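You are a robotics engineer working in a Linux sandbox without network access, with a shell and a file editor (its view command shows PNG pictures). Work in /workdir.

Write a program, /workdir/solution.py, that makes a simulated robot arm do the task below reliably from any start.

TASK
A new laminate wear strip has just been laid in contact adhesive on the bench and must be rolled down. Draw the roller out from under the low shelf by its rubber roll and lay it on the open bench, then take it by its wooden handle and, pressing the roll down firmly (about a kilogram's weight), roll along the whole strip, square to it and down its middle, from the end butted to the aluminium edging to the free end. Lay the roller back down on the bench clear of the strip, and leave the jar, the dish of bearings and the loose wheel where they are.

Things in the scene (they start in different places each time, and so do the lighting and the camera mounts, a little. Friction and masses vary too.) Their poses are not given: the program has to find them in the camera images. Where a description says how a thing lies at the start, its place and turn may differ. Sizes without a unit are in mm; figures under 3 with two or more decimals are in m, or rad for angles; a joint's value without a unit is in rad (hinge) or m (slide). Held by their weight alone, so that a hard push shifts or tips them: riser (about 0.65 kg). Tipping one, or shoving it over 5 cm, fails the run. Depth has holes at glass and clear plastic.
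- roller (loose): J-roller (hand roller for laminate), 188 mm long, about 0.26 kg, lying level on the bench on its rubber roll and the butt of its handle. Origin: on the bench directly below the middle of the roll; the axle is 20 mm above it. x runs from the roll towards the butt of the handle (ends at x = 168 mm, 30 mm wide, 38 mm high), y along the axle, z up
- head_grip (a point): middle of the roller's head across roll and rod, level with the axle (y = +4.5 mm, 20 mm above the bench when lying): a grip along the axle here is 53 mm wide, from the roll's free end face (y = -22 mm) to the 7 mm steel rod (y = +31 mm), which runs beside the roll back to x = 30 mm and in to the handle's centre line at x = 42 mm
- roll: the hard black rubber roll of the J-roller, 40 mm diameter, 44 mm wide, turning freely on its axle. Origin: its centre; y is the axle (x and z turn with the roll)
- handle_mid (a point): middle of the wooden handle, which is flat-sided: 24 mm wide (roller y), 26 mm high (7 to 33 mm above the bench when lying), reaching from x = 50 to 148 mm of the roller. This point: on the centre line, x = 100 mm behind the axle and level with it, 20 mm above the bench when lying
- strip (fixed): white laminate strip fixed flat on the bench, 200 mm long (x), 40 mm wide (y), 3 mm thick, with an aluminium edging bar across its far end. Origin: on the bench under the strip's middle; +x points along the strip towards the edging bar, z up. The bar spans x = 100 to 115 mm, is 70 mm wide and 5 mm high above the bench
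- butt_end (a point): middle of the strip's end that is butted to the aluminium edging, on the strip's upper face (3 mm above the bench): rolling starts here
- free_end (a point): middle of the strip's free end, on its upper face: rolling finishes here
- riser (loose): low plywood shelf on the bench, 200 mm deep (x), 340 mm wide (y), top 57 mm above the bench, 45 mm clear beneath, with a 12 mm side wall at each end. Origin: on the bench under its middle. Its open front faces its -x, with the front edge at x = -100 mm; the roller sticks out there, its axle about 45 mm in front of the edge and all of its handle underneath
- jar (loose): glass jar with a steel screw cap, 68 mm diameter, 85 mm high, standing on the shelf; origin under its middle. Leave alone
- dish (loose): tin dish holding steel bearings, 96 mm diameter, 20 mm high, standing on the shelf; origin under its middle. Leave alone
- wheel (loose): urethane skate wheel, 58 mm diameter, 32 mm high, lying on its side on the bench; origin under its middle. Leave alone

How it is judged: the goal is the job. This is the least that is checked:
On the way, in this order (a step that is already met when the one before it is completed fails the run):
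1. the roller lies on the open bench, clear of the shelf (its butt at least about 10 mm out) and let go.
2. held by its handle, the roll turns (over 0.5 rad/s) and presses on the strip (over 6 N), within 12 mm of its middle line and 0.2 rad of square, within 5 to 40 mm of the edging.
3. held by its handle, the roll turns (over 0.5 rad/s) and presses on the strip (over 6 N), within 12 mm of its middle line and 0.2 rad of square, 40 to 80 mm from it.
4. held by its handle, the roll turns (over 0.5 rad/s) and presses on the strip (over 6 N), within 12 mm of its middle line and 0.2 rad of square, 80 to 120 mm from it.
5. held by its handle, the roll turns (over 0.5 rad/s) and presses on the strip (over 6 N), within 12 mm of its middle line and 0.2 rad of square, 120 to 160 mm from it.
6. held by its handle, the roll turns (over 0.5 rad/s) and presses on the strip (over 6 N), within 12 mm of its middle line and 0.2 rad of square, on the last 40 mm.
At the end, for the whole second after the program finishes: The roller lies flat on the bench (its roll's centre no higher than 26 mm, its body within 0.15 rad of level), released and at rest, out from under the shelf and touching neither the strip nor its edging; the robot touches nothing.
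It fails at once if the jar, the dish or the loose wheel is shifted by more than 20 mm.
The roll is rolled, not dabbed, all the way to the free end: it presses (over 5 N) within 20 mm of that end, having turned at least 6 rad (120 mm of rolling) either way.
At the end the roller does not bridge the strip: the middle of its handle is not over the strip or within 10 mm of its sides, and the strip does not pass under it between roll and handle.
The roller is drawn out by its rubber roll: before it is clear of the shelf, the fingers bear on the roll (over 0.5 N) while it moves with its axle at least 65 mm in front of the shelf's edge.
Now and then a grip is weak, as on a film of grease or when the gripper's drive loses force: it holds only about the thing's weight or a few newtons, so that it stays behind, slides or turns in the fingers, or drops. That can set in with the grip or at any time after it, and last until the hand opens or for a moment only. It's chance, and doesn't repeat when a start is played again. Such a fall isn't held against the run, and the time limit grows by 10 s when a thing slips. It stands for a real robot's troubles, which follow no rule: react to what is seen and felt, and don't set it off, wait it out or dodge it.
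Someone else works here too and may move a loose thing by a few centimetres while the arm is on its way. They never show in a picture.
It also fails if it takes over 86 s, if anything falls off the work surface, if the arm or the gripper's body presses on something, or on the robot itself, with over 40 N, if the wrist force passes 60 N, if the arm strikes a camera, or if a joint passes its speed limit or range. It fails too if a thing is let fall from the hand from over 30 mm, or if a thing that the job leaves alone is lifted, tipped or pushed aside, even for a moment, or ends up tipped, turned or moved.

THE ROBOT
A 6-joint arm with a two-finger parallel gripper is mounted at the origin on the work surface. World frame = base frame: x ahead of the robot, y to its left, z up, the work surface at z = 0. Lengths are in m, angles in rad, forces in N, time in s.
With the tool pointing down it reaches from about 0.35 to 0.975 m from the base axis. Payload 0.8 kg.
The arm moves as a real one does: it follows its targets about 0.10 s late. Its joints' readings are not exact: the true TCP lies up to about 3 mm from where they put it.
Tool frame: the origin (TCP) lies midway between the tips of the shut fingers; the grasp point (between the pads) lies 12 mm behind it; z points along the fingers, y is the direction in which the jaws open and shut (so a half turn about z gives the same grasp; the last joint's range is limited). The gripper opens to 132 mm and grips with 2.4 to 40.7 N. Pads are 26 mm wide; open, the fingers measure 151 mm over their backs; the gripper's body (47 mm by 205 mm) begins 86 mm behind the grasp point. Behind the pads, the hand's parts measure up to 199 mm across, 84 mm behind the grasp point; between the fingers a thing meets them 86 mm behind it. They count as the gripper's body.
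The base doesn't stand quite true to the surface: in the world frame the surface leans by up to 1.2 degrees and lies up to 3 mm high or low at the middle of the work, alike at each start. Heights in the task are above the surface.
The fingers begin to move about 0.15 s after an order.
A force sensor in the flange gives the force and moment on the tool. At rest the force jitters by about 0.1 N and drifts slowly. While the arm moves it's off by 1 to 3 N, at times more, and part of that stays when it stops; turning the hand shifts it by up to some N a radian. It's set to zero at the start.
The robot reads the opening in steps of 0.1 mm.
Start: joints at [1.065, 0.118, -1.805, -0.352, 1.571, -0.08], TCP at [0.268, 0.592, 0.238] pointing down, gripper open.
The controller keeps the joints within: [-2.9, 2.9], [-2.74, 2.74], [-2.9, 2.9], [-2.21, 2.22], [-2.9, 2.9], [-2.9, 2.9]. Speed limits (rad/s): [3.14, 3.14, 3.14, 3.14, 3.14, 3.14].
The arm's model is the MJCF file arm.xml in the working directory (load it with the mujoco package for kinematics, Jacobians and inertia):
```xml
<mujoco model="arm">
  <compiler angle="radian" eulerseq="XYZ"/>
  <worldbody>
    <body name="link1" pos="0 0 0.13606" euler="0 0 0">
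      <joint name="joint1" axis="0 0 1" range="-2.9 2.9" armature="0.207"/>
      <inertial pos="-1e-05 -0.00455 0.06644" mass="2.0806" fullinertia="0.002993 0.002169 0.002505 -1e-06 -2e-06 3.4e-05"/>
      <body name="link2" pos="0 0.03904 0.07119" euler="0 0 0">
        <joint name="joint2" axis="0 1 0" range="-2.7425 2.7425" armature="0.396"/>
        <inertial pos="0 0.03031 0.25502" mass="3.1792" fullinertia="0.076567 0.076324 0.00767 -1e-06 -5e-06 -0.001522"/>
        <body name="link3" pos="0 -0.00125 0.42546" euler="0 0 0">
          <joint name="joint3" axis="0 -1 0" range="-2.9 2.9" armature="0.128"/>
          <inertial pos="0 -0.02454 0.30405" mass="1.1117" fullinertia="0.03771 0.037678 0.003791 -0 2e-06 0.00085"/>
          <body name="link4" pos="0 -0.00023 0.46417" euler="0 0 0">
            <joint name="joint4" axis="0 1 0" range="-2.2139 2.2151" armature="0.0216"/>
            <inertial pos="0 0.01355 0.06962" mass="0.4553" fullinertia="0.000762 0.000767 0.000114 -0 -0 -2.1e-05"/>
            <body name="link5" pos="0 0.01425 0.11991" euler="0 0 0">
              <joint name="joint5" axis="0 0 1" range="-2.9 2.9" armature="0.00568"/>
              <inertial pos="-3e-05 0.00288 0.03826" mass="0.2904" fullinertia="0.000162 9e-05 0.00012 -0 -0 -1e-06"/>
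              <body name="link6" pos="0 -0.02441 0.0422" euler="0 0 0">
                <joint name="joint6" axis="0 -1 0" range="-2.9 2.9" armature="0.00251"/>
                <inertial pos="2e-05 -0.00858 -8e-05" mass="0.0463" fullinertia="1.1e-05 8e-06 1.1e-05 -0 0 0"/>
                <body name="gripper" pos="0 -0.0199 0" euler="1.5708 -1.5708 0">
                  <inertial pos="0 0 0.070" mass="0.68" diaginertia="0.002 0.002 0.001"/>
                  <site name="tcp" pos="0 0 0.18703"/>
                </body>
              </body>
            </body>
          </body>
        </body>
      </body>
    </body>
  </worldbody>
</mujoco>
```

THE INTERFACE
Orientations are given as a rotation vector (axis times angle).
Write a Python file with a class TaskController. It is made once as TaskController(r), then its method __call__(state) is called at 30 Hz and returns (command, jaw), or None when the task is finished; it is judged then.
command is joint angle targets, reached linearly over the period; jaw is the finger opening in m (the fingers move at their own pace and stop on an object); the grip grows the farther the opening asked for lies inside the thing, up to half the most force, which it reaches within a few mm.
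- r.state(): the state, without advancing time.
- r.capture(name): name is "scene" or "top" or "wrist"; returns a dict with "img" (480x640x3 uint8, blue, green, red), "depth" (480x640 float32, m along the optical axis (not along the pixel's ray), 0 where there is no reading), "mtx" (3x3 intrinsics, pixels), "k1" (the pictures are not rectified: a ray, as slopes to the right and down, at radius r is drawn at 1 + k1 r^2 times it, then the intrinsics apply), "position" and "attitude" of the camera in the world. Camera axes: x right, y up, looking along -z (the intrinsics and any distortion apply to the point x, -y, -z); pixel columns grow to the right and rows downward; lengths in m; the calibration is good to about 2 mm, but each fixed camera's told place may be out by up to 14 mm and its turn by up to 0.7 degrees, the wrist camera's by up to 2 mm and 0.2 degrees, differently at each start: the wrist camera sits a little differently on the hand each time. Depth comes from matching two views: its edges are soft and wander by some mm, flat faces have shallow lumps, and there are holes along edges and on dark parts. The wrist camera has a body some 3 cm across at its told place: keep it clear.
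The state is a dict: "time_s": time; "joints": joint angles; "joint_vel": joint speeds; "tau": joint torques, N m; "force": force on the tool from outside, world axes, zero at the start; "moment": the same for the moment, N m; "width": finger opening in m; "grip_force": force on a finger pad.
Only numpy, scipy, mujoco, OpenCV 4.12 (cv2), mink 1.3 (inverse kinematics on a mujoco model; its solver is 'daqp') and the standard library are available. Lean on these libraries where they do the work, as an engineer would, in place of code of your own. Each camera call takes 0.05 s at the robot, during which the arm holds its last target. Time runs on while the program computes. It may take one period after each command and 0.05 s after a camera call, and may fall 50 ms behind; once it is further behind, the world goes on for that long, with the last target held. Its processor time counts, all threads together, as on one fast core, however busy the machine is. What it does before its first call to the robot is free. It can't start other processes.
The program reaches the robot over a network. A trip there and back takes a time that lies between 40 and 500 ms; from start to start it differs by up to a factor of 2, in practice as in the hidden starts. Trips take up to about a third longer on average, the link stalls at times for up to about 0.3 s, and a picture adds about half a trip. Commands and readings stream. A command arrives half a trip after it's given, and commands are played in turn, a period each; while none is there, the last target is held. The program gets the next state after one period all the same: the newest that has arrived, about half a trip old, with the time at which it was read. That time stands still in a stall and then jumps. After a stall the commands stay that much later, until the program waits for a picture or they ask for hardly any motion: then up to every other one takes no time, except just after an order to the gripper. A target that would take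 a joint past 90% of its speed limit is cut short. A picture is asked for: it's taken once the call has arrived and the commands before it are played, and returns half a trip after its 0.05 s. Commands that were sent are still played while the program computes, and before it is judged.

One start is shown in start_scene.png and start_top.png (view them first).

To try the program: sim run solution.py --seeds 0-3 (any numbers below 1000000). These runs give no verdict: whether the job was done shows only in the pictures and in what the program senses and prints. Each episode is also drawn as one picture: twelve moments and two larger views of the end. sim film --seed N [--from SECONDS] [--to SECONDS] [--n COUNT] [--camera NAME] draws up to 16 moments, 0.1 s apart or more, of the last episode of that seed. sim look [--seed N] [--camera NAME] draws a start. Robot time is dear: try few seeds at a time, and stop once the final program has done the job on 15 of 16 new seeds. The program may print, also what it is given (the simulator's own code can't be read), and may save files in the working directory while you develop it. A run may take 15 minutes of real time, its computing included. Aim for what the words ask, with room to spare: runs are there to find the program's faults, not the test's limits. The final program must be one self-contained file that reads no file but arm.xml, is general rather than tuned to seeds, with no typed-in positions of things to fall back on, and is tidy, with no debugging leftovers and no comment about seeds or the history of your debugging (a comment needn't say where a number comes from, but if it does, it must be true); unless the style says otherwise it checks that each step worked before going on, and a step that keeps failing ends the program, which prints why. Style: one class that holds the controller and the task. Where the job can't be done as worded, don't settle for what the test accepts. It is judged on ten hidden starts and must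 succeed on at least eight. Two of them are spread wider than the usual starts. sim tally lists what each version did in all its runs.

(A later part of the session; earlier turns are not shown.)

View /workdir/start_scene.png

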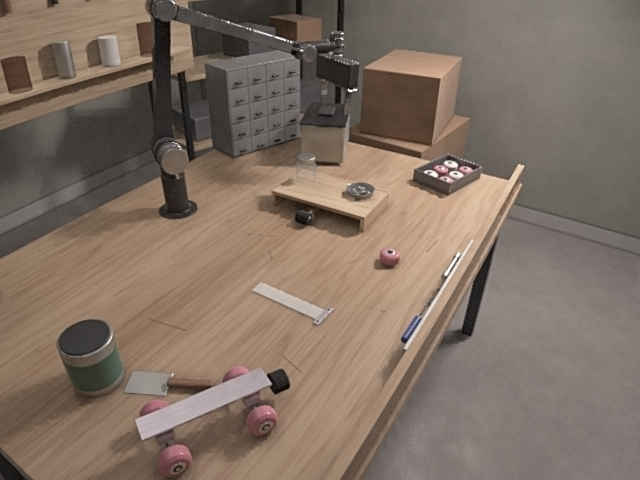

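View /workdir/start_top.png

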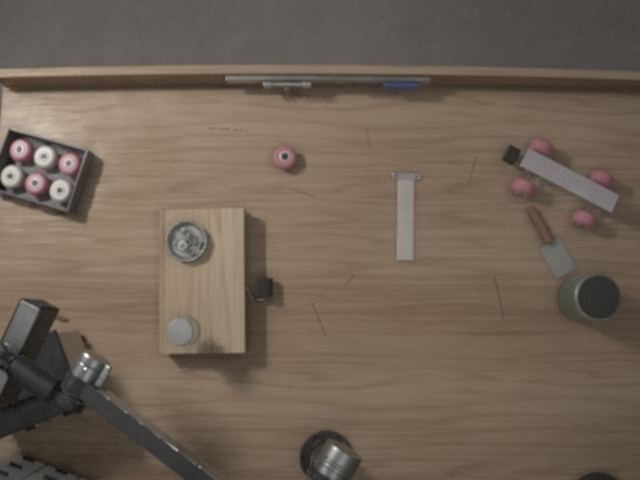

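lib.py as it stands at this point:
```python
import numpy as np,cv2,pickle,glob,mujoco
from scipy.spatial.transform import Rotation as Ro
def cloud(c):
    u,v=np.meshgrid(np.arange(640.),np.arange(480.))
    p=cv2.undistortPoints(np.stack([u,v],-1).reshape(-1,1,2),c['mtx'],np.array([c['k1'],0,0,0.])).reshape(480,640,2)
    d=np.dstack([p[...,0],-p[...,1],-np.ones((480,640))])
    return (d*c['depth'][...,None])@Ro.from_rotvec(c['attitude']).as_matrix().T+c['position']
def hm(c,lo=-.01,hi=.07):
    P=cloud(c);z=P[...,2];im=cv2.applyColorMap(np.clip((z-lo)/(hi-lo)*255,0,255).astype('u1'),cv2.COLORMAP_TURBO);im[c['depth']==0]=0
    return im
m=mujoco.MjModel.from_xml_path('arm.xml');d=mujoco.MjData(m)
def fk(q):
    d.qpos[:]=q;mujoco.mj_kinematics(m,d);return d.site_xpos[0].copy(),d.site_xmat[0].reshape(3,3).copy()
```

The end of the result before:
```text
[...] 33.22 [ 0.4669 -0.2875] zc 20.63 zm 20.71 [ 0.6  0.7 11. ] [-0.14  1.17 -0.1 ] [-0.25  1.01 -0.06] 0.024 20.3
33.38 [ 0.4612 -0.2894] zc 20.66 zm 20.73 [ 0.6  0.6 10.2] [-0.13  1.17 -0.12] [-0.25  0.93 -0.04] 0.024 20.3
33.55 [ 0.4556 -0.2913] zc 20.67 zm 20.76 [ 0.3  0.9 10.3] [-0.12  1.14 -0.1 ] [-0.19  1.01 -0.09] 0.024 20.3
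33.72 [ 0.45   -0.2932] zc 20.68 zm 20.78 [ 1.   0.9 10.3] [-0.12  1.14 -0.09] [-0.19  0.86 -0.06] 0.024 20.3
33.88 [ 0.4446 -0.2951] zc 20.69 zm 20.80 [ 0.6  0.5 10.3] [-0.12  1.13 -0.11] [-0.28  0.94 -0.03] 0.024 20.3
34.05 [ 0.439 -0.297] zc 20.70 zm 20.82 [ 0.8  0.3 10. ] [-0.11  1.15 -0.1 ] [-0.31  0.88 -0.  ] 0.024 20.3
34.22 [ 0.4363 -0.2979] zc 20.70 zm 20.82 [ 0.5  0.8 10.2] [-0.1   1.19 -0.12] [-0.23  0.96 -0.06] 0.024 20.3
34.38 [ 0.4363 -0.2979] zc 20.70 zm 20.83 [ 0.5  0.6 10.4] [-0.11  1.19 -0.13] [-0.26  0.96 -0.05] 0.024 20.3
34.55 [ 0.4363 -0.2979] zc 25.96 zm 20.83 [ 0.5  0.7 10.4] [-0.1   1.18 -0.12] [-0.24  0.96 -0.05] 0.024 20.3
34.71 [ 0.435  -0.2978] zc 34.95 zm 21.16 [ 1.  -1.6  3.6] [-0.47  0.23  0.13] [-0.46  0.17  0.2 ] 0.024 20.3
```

View /workdir/pics/film_12_1.png

```bash
cd /workdir; cat > seg.py <<'E'
import sys
from lib import *
np.set_printoptions(precision=4,suppress=True,linewidth=200)
log,pics=pickle.load(open(sys.argv[1],'rb'))
a0,b0,n=float(sys.argv[2]),float(sys.argv[3]),int(sys.argv[4])
for s in [s for s in log if a0<=s['time_s']<=b0][::n]:
    a,Ra=fk(s['q']);b,Rb=fk(s['joints']);a=a-Ra[:,2]*.012;b=b-Rb[:,2]*.012;pl=s['plane']
    print(round(s['time_s'],2),s['tag'][-30:],b[:2],'zc %.1f zm %.1f'%((a[2]-pl@[*a[:2],1])*1e3,(b[2]-pl@[*b[:2],1])*1e3),s['force'].round(1),s['moment'].round(2),round(s['width'],4),round(s['grip_force'],1),s['q'].round(2))
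E
python seg.py data/run_59935.pkl 8.6 13 5; echo; python seg.py data/run_59935.pkl 18 24.3 6; echo; python seg.py data/run_59935.pkl 34 42 5
```

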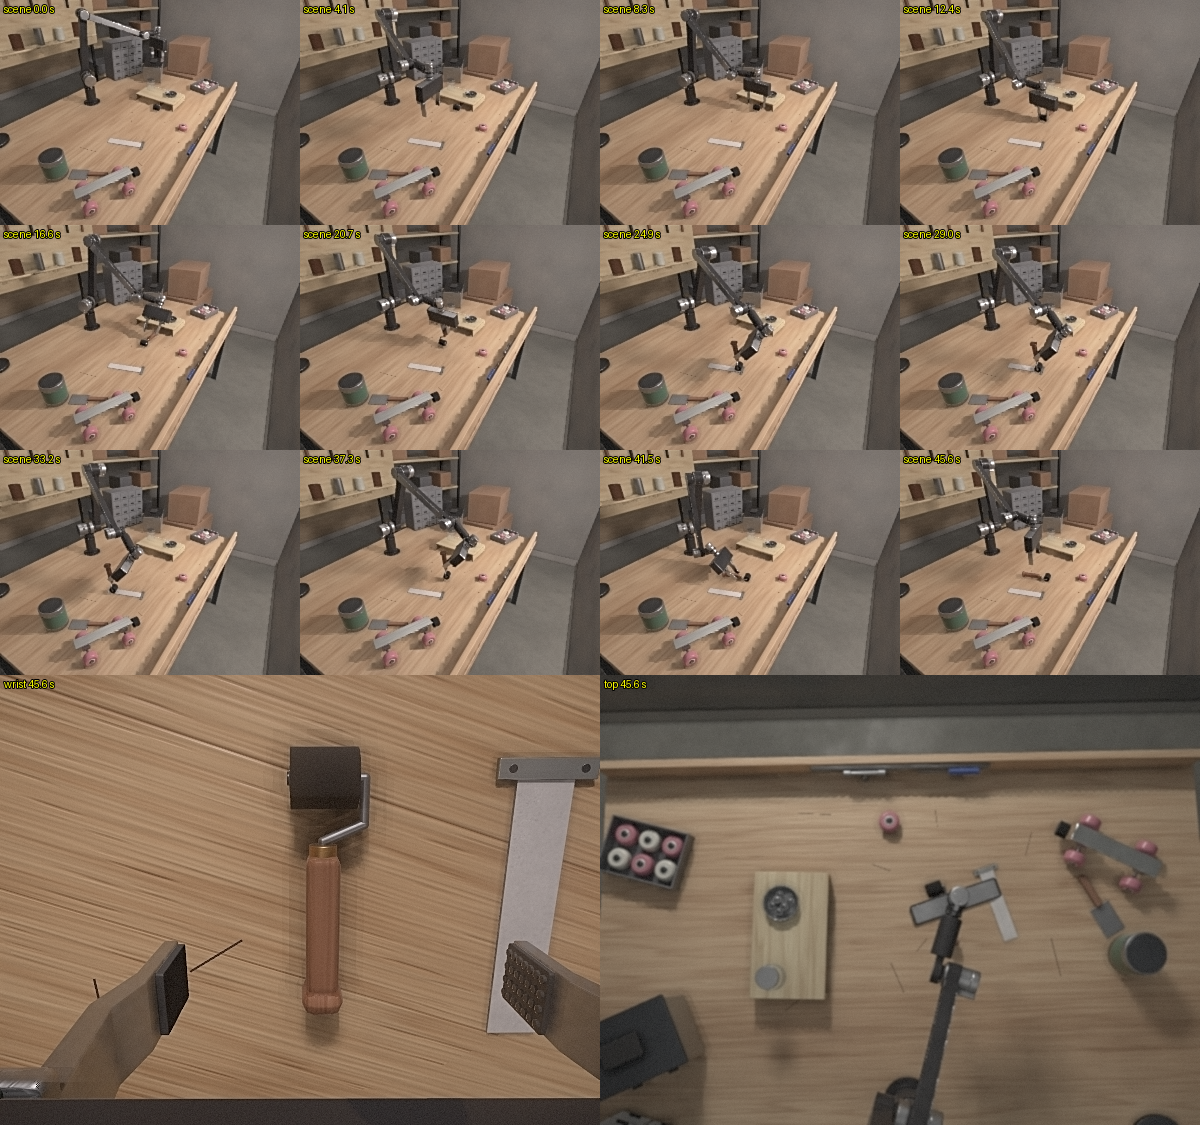

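```text
8.61 _draw_out/_take/_move/_step [0.5016 0.1624] zc 27.8 zm 37.4 [-8.7  9.1  0. ] [ 0.04  0.05 -0.18] 0.118 0.0 [ 0.22  0.21 -2.3  -0.93  1.57  1.82]
8.78 _draw_out/_take/_move/_step [0.5015 0.1624] zc 22.0 zm 28.9 [-8.4  8.5 -0.1] [ 0.04  0.05 -0.18] 0.118 0.0 [ 0.22  0.22 -2.3  -0.95  1.57  1.82]
8.93 _draw_out/_take/_move/_step [0.5014 0.1624] zc 19.4 zm 22.9 [-9.   8.2 -0.4] [ 0.04  0.04 -0.19] 0.118 0.0 [ 0.22  0.23 -2.3  -0.95  1.57  1.82]
9.1 _draw_out/_take/_wait [0.5014 0.1623] zc 19.4 zm 19.7 [-8.5  7.9  0.1] [ 0.03  0.04 -0.17] 0.118 0.0 [ 0.22  0.23 -2.3  -0.95  1.57  1.82]
9.28 _draw_out/_take/_wait [0.5016 0.1624] zc 19.4 zm 19.5 [-8.5  8.1  0.4] [ 0.03  0.06 -0.18] 0.118 0.0 [ 0.22  0.23 -2.3  -0.95  1.57  1.82]
9.44 _draw_out/_take/_wait [0.5016 0.1623] zc 19.4 zm 19.5 [-8.7  8.1  0.4] [ 0.04  0.05 -0.16] 0.1037 0.0 [ 0.22  0.23 -2.3  -0.95  1.57  1.82]
9.61 _draw_out/_take/_wait [0.5016 0.1623] zc 19.4 zm 19.5 [-8.5  8.3  0.7] [ 0.02  0.06 -0.18] 0.0703 0.0 [ 0.22  0.23 -2.3  -0.95  1.57  1.82]
9.78 _draw_out/_take/_wait [0.5014 0.1624] zc 19.4 zm 19.3 [-9.2  8.4  1.4] [ 0.03  0.09 -0.19] 0.0524 20.3 [ 0.22  0.23 -2.3  -0.95  1.57  1.82]
9.93 _draw_out/_move/_step [0.5014 0.1624] zc 20.1 zm 19.4 [-9.   8.4  0.3] [ 0.04  0.03 -0.2 ] 0.0524 20.3 [ 0.22  0.23 -2.3  -0.95  1.57  1.82]
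10.1 _draw_out/_move/_step [0.5014 0.1624] zc 21.4 zm 19.4 [-9.   8.3 -0.2] [ 0.03  0.06 -0.19] 0.0524 20.3 [ 0.22  0.22 -2.3  -0.95  1.57  1.82]
10.26 _draw_out/_move/_step [0.5014 0.1624] zc 21.4 zm 19.4 [-7.5  8.6 -0. ] [ 0.08 -0.14 -0.17] 0.0524 20.3 [ 0.21  0.22 -2.3  -0.95  1.57  1.81]
10.44 _draw_out/_move/_step [0.4999 0.1617] zc 21.4 zm 19.4 [-7.3  9.   0.4] [ 0.18 -0.12 -0.19] 0.0524 20.3 [ 0.19  0.21 -2.31 -0.95  1.57  1.8 ]
10.61 _draw_out/_move/_step [0.4988 0.1516] zc 21.4 zm 19.5 [-7.6  8.8 -1.3] [ 0.17  0.04 -0.12] 0.0524 20.3 [ 0.16  0.21 -2.32 -0.95  1.57  1.77]
10.78 _draw_out/_move/_step [0.4985 0.1358] zc 21.4 zm 19.6 [-9.3  9.7 -1.4] [ 0.11  0.03 -0.17] 0.0524 20.3 [ 0.13  0.2  -2.33 -0.96  1.57  1.73]
10.93 _draw_out/_move/_step [0.499  0.1187] zc 21.4 zm 20.5 [-8.4  9.1 -1.3] [ 0.11  0.03 -0.18] 0.0524 20.3 [ 0.09  0.19 -2.35 -0.96  1.57  1.69]
11.11 _draw_out/_move/_step [0.4988 0.0977] zc 21.4 zm 21.0 [-8.7  8.9 -1.6] [ 0.11  0.04 -0.17] 0.0524 20.3 [ 0.05  0.18 -2.36 -0.96  1.57  1.65]
11.28 _draw_out/_move/_step [0.4983 0.0767] zc 21.4 zm 21.3 [-8.5  9.5 -1.7] [ 0.1   0.06 -0.18] 0.0524 20.3 [ 0.    0.17 -2.37 -0.96  1.57  1.61]
11.43 _draw_out/_move/_step [0.4976 0.0577] zc 21.4 zm 21.3 [-8.2  8.6 -2.8] [ 0.09  0.05 -0.19] 0.0524 20.3 [-0.04  0.17 -2.37 -0.97  1.57  1.57]
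11.61 _draw_out/_move/_step [0.4969 0.0361] zc 21.4 zm 21.4 [-9.4  8.8 -2.1] [ 0.1   0.05 -0.2 ] 0.0524 20.3 [-0.07  0.17 -2.38 -0.97  1.57  1.54]
11.78 _draw_out/_move/_step [0.4962 0.019 ] zc 21.4 zm 21.4 [-8.6  8.8 -2.1] [ 0.08  0.05 -0.18] 0.0524 20.3 [-0.09  0.16 -2.38 -0.97  1.56  1.51]
11.94 _draw_out/_move/_step [0.4958 0.0056] zc 21.4 zm 21.4 [-8.2  8.1 -1.4] [ 0.07  0.06 -0.17] 0.0524 20.3 [-0.11  0.16 -2.38 -0.97  1.56  1.5 ]
12.09 _draw_out/_move/_step [ 0.4954 -0.0025] zc 21.4 zm 21.4 [-7.9  8.6 -1.9] [ 0.07  0.05 -0.18] 0.0524 20.3 [-0.12  0.16 -2.38 -0.97  1.56  1.49]
12.27 _draw_out/_move/_step [ 0.4953 -0.0069] zc 19.4 zm 21.4 [-8.5  9.  -2. ] [ 0.08  0.06 -0.2 ] 0.0524 20.3 [-0.12  0.17 -2.38 -0.97  1.56  1.49]
12.44 _draw_out/_open/_wait [ 0.4957 -0.0072] zc 19.4 zm 21.7 [-8.8  8.4 -1.1] [ 0.05  0.12 -0.14] 0.0524 20.3 [-0.12  0.17 -2.38 -0.97  1.56  1.49]
12.6 _draw_out/_open/_wait [ 0.4975 -0.0077] zc 19.4 zm 23.1 [-9.   8.8  0.6] [ 0.03  0.06 -0.19] 0.0595 0.0 [-0.12  0.17 -2.38 -0.97  1.56  1.49]
12.77 w_out/_view_roller/_move/_step [ 0.4965 -0.0075] zc 23.2 zm 21.4 [-9.5  7.9  0.3] [ 0.05  0.08 -0.18] 0.0772 0.0 [-0.12  0.16 -2.38 -0.96  1.56  1.49]
12.94 w_out/_view_roller/_move/_step [ 0.4944 -0.0072] zc 42.3 zm 20.0 [-7.5  8.8 -0.3] [ 0.05  0.04 -0.18] 0.0779 0.0 [-0.12  0.11 -2.37 -0.9   1.56  1.49]

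18.0 own/_pick_up/_take/_move/_step [0.5039 0.0683] zc 27.5 zm 39.0 [-8.5 10.4 -2.2] [ 0.33 -0.09 -0.17] 0.089 0.0 [ 0.3   0.28 -2.23 -0.68  0.91  1.98]
18.2 own/_pick_up/_take/_move/_step [0.5036 0.0682] zc 22.3 zm 29.0 [-8.   9.9 -2.1] [ 0.33 -0.07 -0.17] 0.089 0.0 [ 0.3   0.29 -2.24 -0.69  0.91  1.98]
18.4 n/_pick_up/_take/_settle/_wait [0.5035 0.0682] zc 21.6 zm 23.0 [-8.1 10.1 -2.7] [ 0.33 -0.08 -0.19] 0.089 0.0 [ 0.3   0.3  -2.24 -0.7   0.91  1.98]
18.6 roll_down/_pick_up/_take/_wait [0.5036 0.0687] zc 21.6 zm 21.7 [-9.  10.3 -2.8] [ 0.34 -0.07 -0.2 ] 0.089 0.0 [ 0.3   0.3  -2.24 -0.7   0.91  1.98]
18.8 roll_down/_pick_up/_take/_wait [0.5036 0.0691] zc 21.6 zm 21.8 [-8.3  9.8 -3. ] [ 0.35 -0.07 -0.18] 0.0715 0.0 [ 0.3   0.3  -2.24 -0.7   0.91  1.98]
19.0 roll_down/_pick_up/_take/_wait [0.5036 0.0692] zc 21.6 zm 21.8 [-8.3  9.7 -2.8] [ 0.35 -0.07 -0.17] 0.031 0.0 [ 0.3   0.3  -2.24 -0.7   0.91  1.98]
19.2 roll_down/_pick_up/_take/_wait [0.5032 0.0692] zc 21.6 zm 21.6 [-9.1  9.9 -1.7] [ 0.25  0.11 -0.32] 0.024 20.3 [ 0.3   0.3  -2.24 -0.7   0.91  1.98]
19.39 ick_up/_shift_roll/_move/_step [0.5032 0.0692] zc 29.9 zm 21.6 [-8.7 10.  -2.1] [ 0.25  0.1  -0.33] 0.024 20.3 [ 0.3   0.28 -2.23 -0.68  0.91  1.98]
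19.59 ick_up/_shift_roll/_move/_step [0.4984 0.0689] zc 36.2 zm 22.5 [-9.2  9.5 -6.5] [ 0.72 -0.06 -0.26] 0.024 20.3 [ 0.3   0.26 -2.23 -0.66  0.92  1.98]
19.78 ick_up/_shift_roll/_move/_step [0.5009 0.0681] zc 43.9 zm 32.6 [-7.8  8.9 -5.5] [ 0.68 -0.13 -0.16] 0.024 20.3 [ 0.27  0.22 -2.25 -0.71  1.    1.91]
20.0 ick_up/_shift_roll/_move/_step [0.5023 0.0738] zc 59.1 zm 42.6 [-8.4 11.2 -6.1] [ 0.81 -0.1  -0.18] 0.024 20.3 [ 0.19  0.14 -2.29 -0.77  1.19  1.79]
20.2 ick_up/_shift_roll/_move/_step [0.5017 0.0684] zc 77.7 zm 58.1 [-9.  11.8 -3.8] [ 0.52 -0.03 -0.21] 0.024 20.3 [ 0.06  0.05 -2.32 -0.78  1.46  1.65]
20.4 ick_up/_shift_roll/_move/_step [0.502  0.0561] zc 93.9 zm 76.9 [-9.6  8.6 -4.3] [ 0.24  0.05 -0.2 ] 0.024 20.3 [-0.1  -0.   -2.32 -0.73  1.75  1.48]
20.6 ick_up/_shift_roll/_move/_step [0.5016 0.0348] zc 104.1 zm 92.1 [-9.7  6.4 -2.9] [-0.19  0.04 -0.17] 0.024 20.3 [-0.25 -0.   -2.31 -0.62  2.01  1.32]
20.79 ick_up/_shift_roll/_move/_step [0.4922 0.0109] zc 108.3 zm 92.9 [-9.3  5.4 -1.8] [-0.61  0.15 -0.11] 0.024 20.3 [-0.34  0.02 -2.28 -0.49  2.18  1.18]
21.0 ick_up/_shift_roll/_move/_step [ 0.4925 -0.0013] zc 109.3 zm 99.8 [-8.3  5.2 -1.7] [-0.6   0.07 -0.14] 0.024 20.3 [-0.38  0.04 -2.26 -0.42  2.24  1.11]
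21.2 _carry/_shift_roll/_move/_step [ 0.4919 -0.0052] zc 109.3 zm 100.5 [-8.9  4.4 -3.6] [-0.79  0.14 -0.06] 0.024 20.3 [-0.38  0.05 -2.23 -0.38  2.23  1.06]
21.4 _carry/_shift_roll/_move/_step [ 0.5   -0.002] zc 109.4 zm 106.4 [-9.2  4.1 -1.9] [-0.67  0.11 -0.1 ] 0.024 20.3 [-0.39  0.09 -2.15 -0.25  2.18  0.91]
21.59 _carry/_shift_roll/_move/_step [ 0.5058 -0.0124] zc 109.5 zm 106.4 [-8.9  3.7 -2.3] [-0.67  0.   -0.1 ] 0.024 20.3 [-0.39  0.18 -2.01 -0.07  2.09  0.7 ]
21.8 _carry/_shift_roll/_move/_step [ 0.5173 -0.0386] zc 109.7 zm 107.6 [-8.1  3.5 -1.1] [-0.69 -0.14 -0.07] 0.024 20.3 [-0.39  0.28 -1.84  0.09  1.95  0.47]
22.0 _carry/_shift_roll/_move/_step [ 0.5316 -0.0728] zc 109.9 zm 108.6 [-7.7  1.7 -2.5] [-0.61 -0.34 -0.06] 0.024 20.3 [-0.37  0.38 -1.68  0.21  1.77  0.24]
22.2 _carry/_shift_roll/_move/_step [ 0.5463 -0.1158] zc 110.1 zm 108.9 [-5.8 -0.5 -1.8] [-0.57 -0.51  0.01] 0.024 20.3 [-0.35  0.46 -1.56  0.28  1.59  0.03]
22.4 _carry/_shift_roll/_move/_step [ 0.5628 -0.1511] zc 110.3 zm 109.0 [-5.5  0.5 -2.3] [-0.34 -0.61 -0.01] 0.024 20.3 [-0.34  0.51 -1.5   0.29  1.42 -0.16]
22.6 _carry/_shift_roll/_move/_step [ 0.5781 -0.1822] zc 110.4 zm 108.7 [-2.9  1.4 -1.5] [-0.06 -0.72 -0.04] 0.024 20.3 [-0.33  0.53 -1.47  0.25  1.28 -0.33]
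22.79 _carry/_shift_roll/_move/_step [ 0.5893 -0.2092] zc 110.5 zm 108.1 [-2.7  0.2 -2.3] [ 0.03 -0.75  0.01] 0.024 20.3 [-0.32  0.54 -1.48  0.21  1.19 -0.45]
23.0 _carry/_shift_roll/_move/_step [ 0.599  -0.2289] zc 110.5 zm 108.6 [-1.8  0.8 -1.6] [ 0.18 -0.73  0.01] 0.024 20.3 [-0.32  0.54 -1.48  0.18  1.16 -0.5 ]
23.2 _roll_down/_settle/_wait [ 0.6044 -0.2394] zc 110.5 zm 111.4 [-0.3  0.7 -2.1] [ 0.19 -0.71  0.05] 0.024 20.3 [-0.32  0.54 -1.48  0.18  1.15 -0.5 ]
23.62 _roll_down/_move/_step [ 0.6045 -0.2397] zc 107.5 zm 109.4 [-0.9  0.4 -2. ] [ 0.25 -0.74  0.02] 0.024 20.3 [-0.32  0.54 -1.49  0.17  1.16 -0.5 ]
23.82 _roll_down/_settle/_wait [ 0.6044 -0.24  ] zc 105.1 zm 107.6 [-0.6 -0.4 -1.4] [ 0.23 -0.75  0.02] 0.024 20.3 [-0.32  0.54 -1.49  0.16  1.16 -0.5 ]
24.02 _roll_down/_settle/_wait [ 0.6036 -0.2394] zc 105.1 zm 104.8 [-1.1  0.9 -2.5] [ 0.24 -0.72  0.  ] 0.024 20.3 [-0.32  0.54 -1.49  0.16  1.16 -0.5 ]
24.22 _roll_down/_press_along/_step [ 0.6036 -0.2392] zc 104.9 zm 104.6 [-1.4  1.  -1.9] [ 0.27 -0.72 -0.01] 0.024 20.3 [-0.32  0.54 -1.49  0.16  1.16 -0.5 ]

34.02 _roll_down/_press_along/_wait [ 0.4322 -0.2984] zc 96.8 zm 97.0 [-0.3  0.8  7.6] [ 0.13  0.42 -0.1 ] 0.024 20.3 [-0.5   0.24 -1.96 -0.08  1.06 -0.67]
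34.18 _roll_down/_press_along/_wait [ 0.4288 -0.2996] zc 96.8 zm 97.0 [-0.6  1.4  8.1] [ 0.15  0.47 -0.1 ] 0.024 20.3 [-0.5   0.24 -1.96 -0.08  1.06 -0.67]
34.35 _roll_down/_press_along/_wait [ 0.4286 -0.2996] zc 96.8 zm 97.0 [-0.2  1.1  8.2] [ 0.14  0.48 -0.12] 0.024 20.3 [-0.5   0.24 -1.96 -0.08  1.06 -0.67]
34.52 _down/_press_along/_move/_step [ 0.4286 -0.2996] zc 100.3 zm 97.0 [-0.6  1.5  8.5] [ 0.14  0.47 -0.13] 0.024 20.3 [-0.5   0.23 -1.95 -0.07  1.06 -0.67]
34.68 _down/_press_along/_move/_step [ 0.4279 -0.2993] zc 109.6 zm 97.2 [ 0.6 -1.2  2.6] [-0.1  -0.38  0.22] 0.024 20.3 [-0.5   0.22 -1.94 -0.05  1.06 -0.67]
34.83 aside/_free_hand/_settle/_wait [ 0.4203 -0.2946] zc 113.1 zm 97.6 [-1.   0.3 -3.2] [ 0.31 -0.79 -0.07] 0.024 20.3 [-0.5   0.21 -1.94 -0.04  1.06 -0.67]
35.01 aside/_free_hand/_settle/_wait [ 0.4197 -0.2973] zc 113.1 zm 106.2 [-1.6 -0.5 -1.8] [ 0.27 -0.76 -0.04] 0.024 20.3 [-0.5   0.21 -1.94 -0.04  1.06 -0.67]
35.18 aside/_free_hand/_settle/_wait [ 0.4211 -0.2987] zc 113.1 zm 109.5 [-1.6 -0.1 -2.4] [ 0.28 -0.72 -0.03] 0.024 20.3 [-0.5   0.21 -1.94 -0.04  1.06 -0.67]
35.35 _carry/_shift_roll/_move/_step [ 0.4238 -0.2989] zc 113.1 zm 112.0 [-1.2  0.  -2.5] [ 0.23 -0.71  0.01] 0.024 20.3 [-0.5   0.21 -1.94 -0.04  1.06 -0.67]
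35.76 _carry/_shift_roll/_move/_step [ 0.4254 -0.2983] zc 113.0 zm 113.0 [-1.6  0.  -2.2] [ 0.24 -0.71  0.01] 0.024 20.3 [-0.49  0.22 -1.93 -0.03  1.07 -0.66]
35.93 _carry/_shift_roll/_move/_step [ 0.4299 -0.2923] zc 112.9 zm 114.9 [-1.5 -0.2 -1.5] [ 0.22 -0.69  0.03] 0.024 20.3 [-0.45  0.23 -1.92 -0.01  1.08 -0.62]
36.1 _carry/_shift_roll/_move/_step [ 0.4427 -0.2755] zc 112.7 zm 117.0 [-1.9 -0.7 -2.2] [ 0.18 -0.66  0.03] 0.024 20.3 [-0.4   0.24 -1.89  0.03  1.11 -0.58]
36.27 _carry/_shift_roll/_move/_step [ 0.4593 -0.2485] zc 112.4 zm 114.3 [-2.5  0.1 -1.6] [ 0.23 -0.71  0.  ] 0.024 20.3 [-0.34  0.27 -1.85  0.06  1.15 -0.52]
36.42 _carry/_shift_roll/_move/_step [ 0.4798 -0.2191] zc 112.2 zm 114.1 [ 0.  -1.1 -1.9] [ 0.22 -0.71  0.  ] 0.024 20.3 [-0.28  0.3  -1.8   0.1   1.18 -0.47]
36.59 _carry/_shift_roll/_move/_step [ 0.5017 -0.1867] zc 111.9 zm 113.7 [-3.  -0.5 -2.2] [ 0.23 -0.71  0.02] 0.024 20.3 [-0.23  0.34 -1.75  0.13  1.21 -0.42]
36.76 _carry/_shift_roll/_move/_step [ 0.5243 -0.1533] zc 111.7 zm 113.5 [-1.2  0.1 -2. ] [ 0.29 -0.72 -0.02] 0.024 20.3 [-0.18  0.37 -1.71  0.16  1.24 -0.38]
36.93 _carry/_shift_roll/_move/_step [ 0.5449 -0.1217] zc 111.5 zm 113.0 [-1.1  1.6 -1.9] [ 0.27 -0.73 -0.01] 0.024 20.3 [-0.15  0.39 -1.67  0.18  1.26 -0.36]
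37.1 _carry/_shift_roll/_move/_step [ 0.5593 -0.0961] zc 111.4 zm 111.9 [-0.8  1.3 -2.5] [ 0.3  -0.73 -0.03] 0.024 20.3 [-0.14  0.41 -1.65  0.19  1.27 -0.34]
37.25 t_down/_shift_roll/_move/_step [ 0.5654 -0.0914] zc 111.3 zm 111.8 [-1.3 -0.2 -1.8] [ 0.13 -0.72  0.09] 0.024 20.3 [-0.14  0.4  -1.66  0.17  1.28 -0.35]
37.42 t_down/_shift_roll/_move/_step [ 0.5677 -0.0899] zc 109.9 zm 111.1 [-1.5  1.1 -1.4] [ 0.21 -0.58  0.02] 0.024 20.3 [-0.15  0.34 -1.75  0.06  1.3  -0.39]
37.6 t_down/_shift_roll/_move/_step [ 0.5656 -0.09  ] zc 106.0 zm 109.3 [-0.4  1.2 -1.7] [ 0.25 -0.67 -0.01] 0.024 20.3 [-0.18  0.24 -1.89 -0.15  1.35 -0.45]
37.77 t_down/_shift_roll/_move/_step [ 0.5554 -0.0926] zc 98.1 zm 106.7 [-1.3  0.  -2.4] [ 0.22 -0.53 -0.03] 0.024 20.3 [-0.23  0.14 -2.07 -0.43  1.44 -0.53]
37.93 t_down/_shift_roll/_move/_step [ 0.5418 -0.0983] zc 85.6 zm 100.6 [-4.  -0.2 -1.3] [ 0.12 -0.3   0.01] 0.024 20.3 [-0.29  0.08 -2.26 -0.75  1.56 -0.61]
38.09 t_down/_shift_roll/_move/_step [ 0.5284 -0.1041] zc 70.1 zm 89.8 [-5.1 -0.8 -2.5] [ 0.02 -0.06 -0.02] 0.024 20.3 [-0.37  0.09 -2.41 -1.11  1.71 -0.67]
38.27 t_down/_shift_roll/_move/_step [ 0.5152 -0.112 ] zc 54.6 zm 74.1 [-5.  -0.5 -2.8] [-0.09  0.34 -0.01] 0.024 20.3 [-0.44  0.2  -2.5  -1.46  1.87 -0.71]
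38.43 t_down/_shift_roll/_move/_step [ 0.5094 -0.1193] zc 42.2 zm 59.2 [-6.8  0.  -2.8] [-0.17  0.46 -0.05] 0.024 20.3 [-0.5   0.35 -2.54 -1.76  1.99 -0.72]
38.6 t_down/_shift_roll/_move/_step [ 0.5053 -0.1264] zc 35.2 zm 43.8 [-6.5 -2.3 -5.6] [-0.3   0.65 -0.1 ] 0.024 20.3 [-0.53  0.45 -2.54 -1.93  2.06 -0.71]
38.77 e_hand/_put_down/_settle/_wait [ 0.5048 -0.1262] zc 34.0 zm 34.4 [-7.  -1.3 -4.5] [-0.19  0.72 -0.03] 0.024 20.3 [-0.53  0.47 -2.54 -1.96  2.08 -0.71]
38.92 e_hand/_put_down/_settle/_wait [ 0.5048 -0.125 ] zc 34.0 zm 32.6 [-7.2 -2.  -6.4] [-0.23  0.77 -0.06] 0.024 20.3 [-0.53  0.47 -2.54 -1.96  2.08 -0.71]
38.92 e_hand/_put_down/_settle/_wait [ 0.5048 -0.125 ] zc 34.0 zm 32.6 [-7.2 -2.  -6.4] [-0.23  0.77 -0.06] 0.024 20.3 [-0.53  0.47 -2.54 -1.96  2.08 -0.71]
39.27 e_hand/_put_down/_settle/_wait [ 0.5018 -0.1153] zc 34.0 zm 33.9 [-7.1 -1.6 -5.9] [-0.21  0.74 -0.04] 0.024 20.3 [-0.53  0.47 -2.54 -1.96  2.08 -0.71]
39.42 ree_hand/_put_down/_move/_step [ 0.5015 -0.1127] zc 34.0 zm 33.8 [-7.  -1.9 -6.1] [-0.22  0.73 -0.03] 0.024 20.3 [-0.53  0.47 -2.54 -1.96  2.08 -0.71]
39.6 ree_hand/_put_down/_move/_step [ 0.5015 -0.1113] zc 33.1 zm 33.9 [-6.7 -2.1 -5.6] [-0.22  0.74 -0.01] 0.024 20.3 [-0.53  0.48 -2.54 -1.96  2.08 -0.71]
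39.75 ree_hand/_put_down/_move/_step [ 0.5014 -0.1108] zc 31.2 zm 33.3 [-6.6 -1.7 -5.7] [-0.23  0.74 -0.03] 0.024 20.3 [-0.53  0.48 -2.54 -1.97  2.08 -0.71]
39.85 ree_hand/_put_down/_move/_step [ 0.5012 -0.1106] zc 28.5 zm 32.3 [-7.1 -1.6 -6.1] [-0.22  0.73 -0.03] 0.024 20.3 [-0.53  0.5  -2.54 -1.98  2.08 -0.71]
40.1 ree_hand/_put_down/_move/_step [ 0.5007 -0.1101] zc 25.5 zm 29.9 [-6.6 -2.2 -5.2] [-0.24  0.68 -0.05] 0.024 20.3 [-0.53  0.51 -2.53 -1.99  2.08 -0.71]
40.26 ree_hand/_put_down/_move/_step [ 0.4995 -0.1097] zc 22.8 zm 26.3 [-7.  -1.4 -5.3] [-0.25  0.73 -0.05] 0.024 20.3 [-0.53  0.52 -2.53 -2.    2.08 -0.71]
40.43 ree_hand/_put_down/_move/_step [ 0.5002 -0.1102] zc 20.9 zm 23.8 [-6.6 -1.5 -5.6] [-0.26  0.72 -0.04] 0.024 20.3 [-0.53  0.53 -2.53 -2.    2.08 -0.71]
40.59 ree_hand/_put_down/_move/_step [ 0.5011 -0.1104] zc 20.0 zm 22.0 [-6.6 -1.5 -5.8] [-0.23  0.74 -0.02] 0.024 20.3 [-0.53  0.53 -2.53 -2.    2.08 -0.71]
40.77 y_aside/_free_hand/_open/_wait [ 0.502  -0.1106] zc 20.0 zm 21.8 [-7.4 -0.8 -2.9] [-0.17  0.76 -0.03] 0.024 20.3 [-0.53  0.53 -2.53 -2.    2.08 -0.71]
40.93 y_aside/_free_hand/_open/_wait [ 0.5023 -0.1104] zc 20.0 zm 21.4 [-7.3 -1.3 -2.3] [-0.16  0.73 -0.02] 0.024 20.3 [-0.53  0.53 -2.53 -2.    2.08 -0.71]
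41.1 y_aside/_free_hand/_open/_wait [ 0.503  -0.1095] zc 20.0 zm 22.2 [-7.2 -1.5 -2.3] [-0.13  0.36 -0.03] 0.0478 0.0 [-0.53  0.53 -2.53 -2.    2.08 -0.71]
41.26 aside/_view_roller/_move/_step [ 0.5028 -0.1105] zc 26.5 zm 21.6 [-6.6 -1.7 -2.5] [-0.12  0.35 -0.03] 0.0586 0.0 [-0.53  0.5  -2.54 -1.98  2.08 -0.71]
41.42 aside/_view_roller/_move/_step [ 0.5023 -0.1106] zc 47.3 zm 20.2 [-6.8 -1.3 -1.9] [-0.1   0.35  0.  ] 0.059 0.0 [-0.53  0.42 -2.55 -1.91  2.08 -0.71]
41.58 aside/_view_roller/_move/_step [ 0.503  -0.1113] zc 66.3 zm 32.6 [-7.1 -2.5 -3. ] [-0.09  0.36 -0.03] 0.059 0.0 [-0.53  0.34 -2.56 -1.84  2.08 -0.71]
41.77 aside/_view_roller/_move/_step [ 0.5032 -0.1116] zc 70.9 zm 56.0 [-6.4 -1.4 -2.6] [-0.11  0.36 -0.03] 0.059 0.0 [-0.53  0.31 -2.56 -1.81  2.07 -0.71]
41.93 aside/_view_roller/_move/_step [ 0.5035 -0.111 ] zc 80.9 zm 69.1 [-6.3 -0.7 -2.3] [-0.1   0.33 -0.01] 0.059 0.0 [-0.5   0.21 -2.55 -1.65  2.01 -0.72]
```

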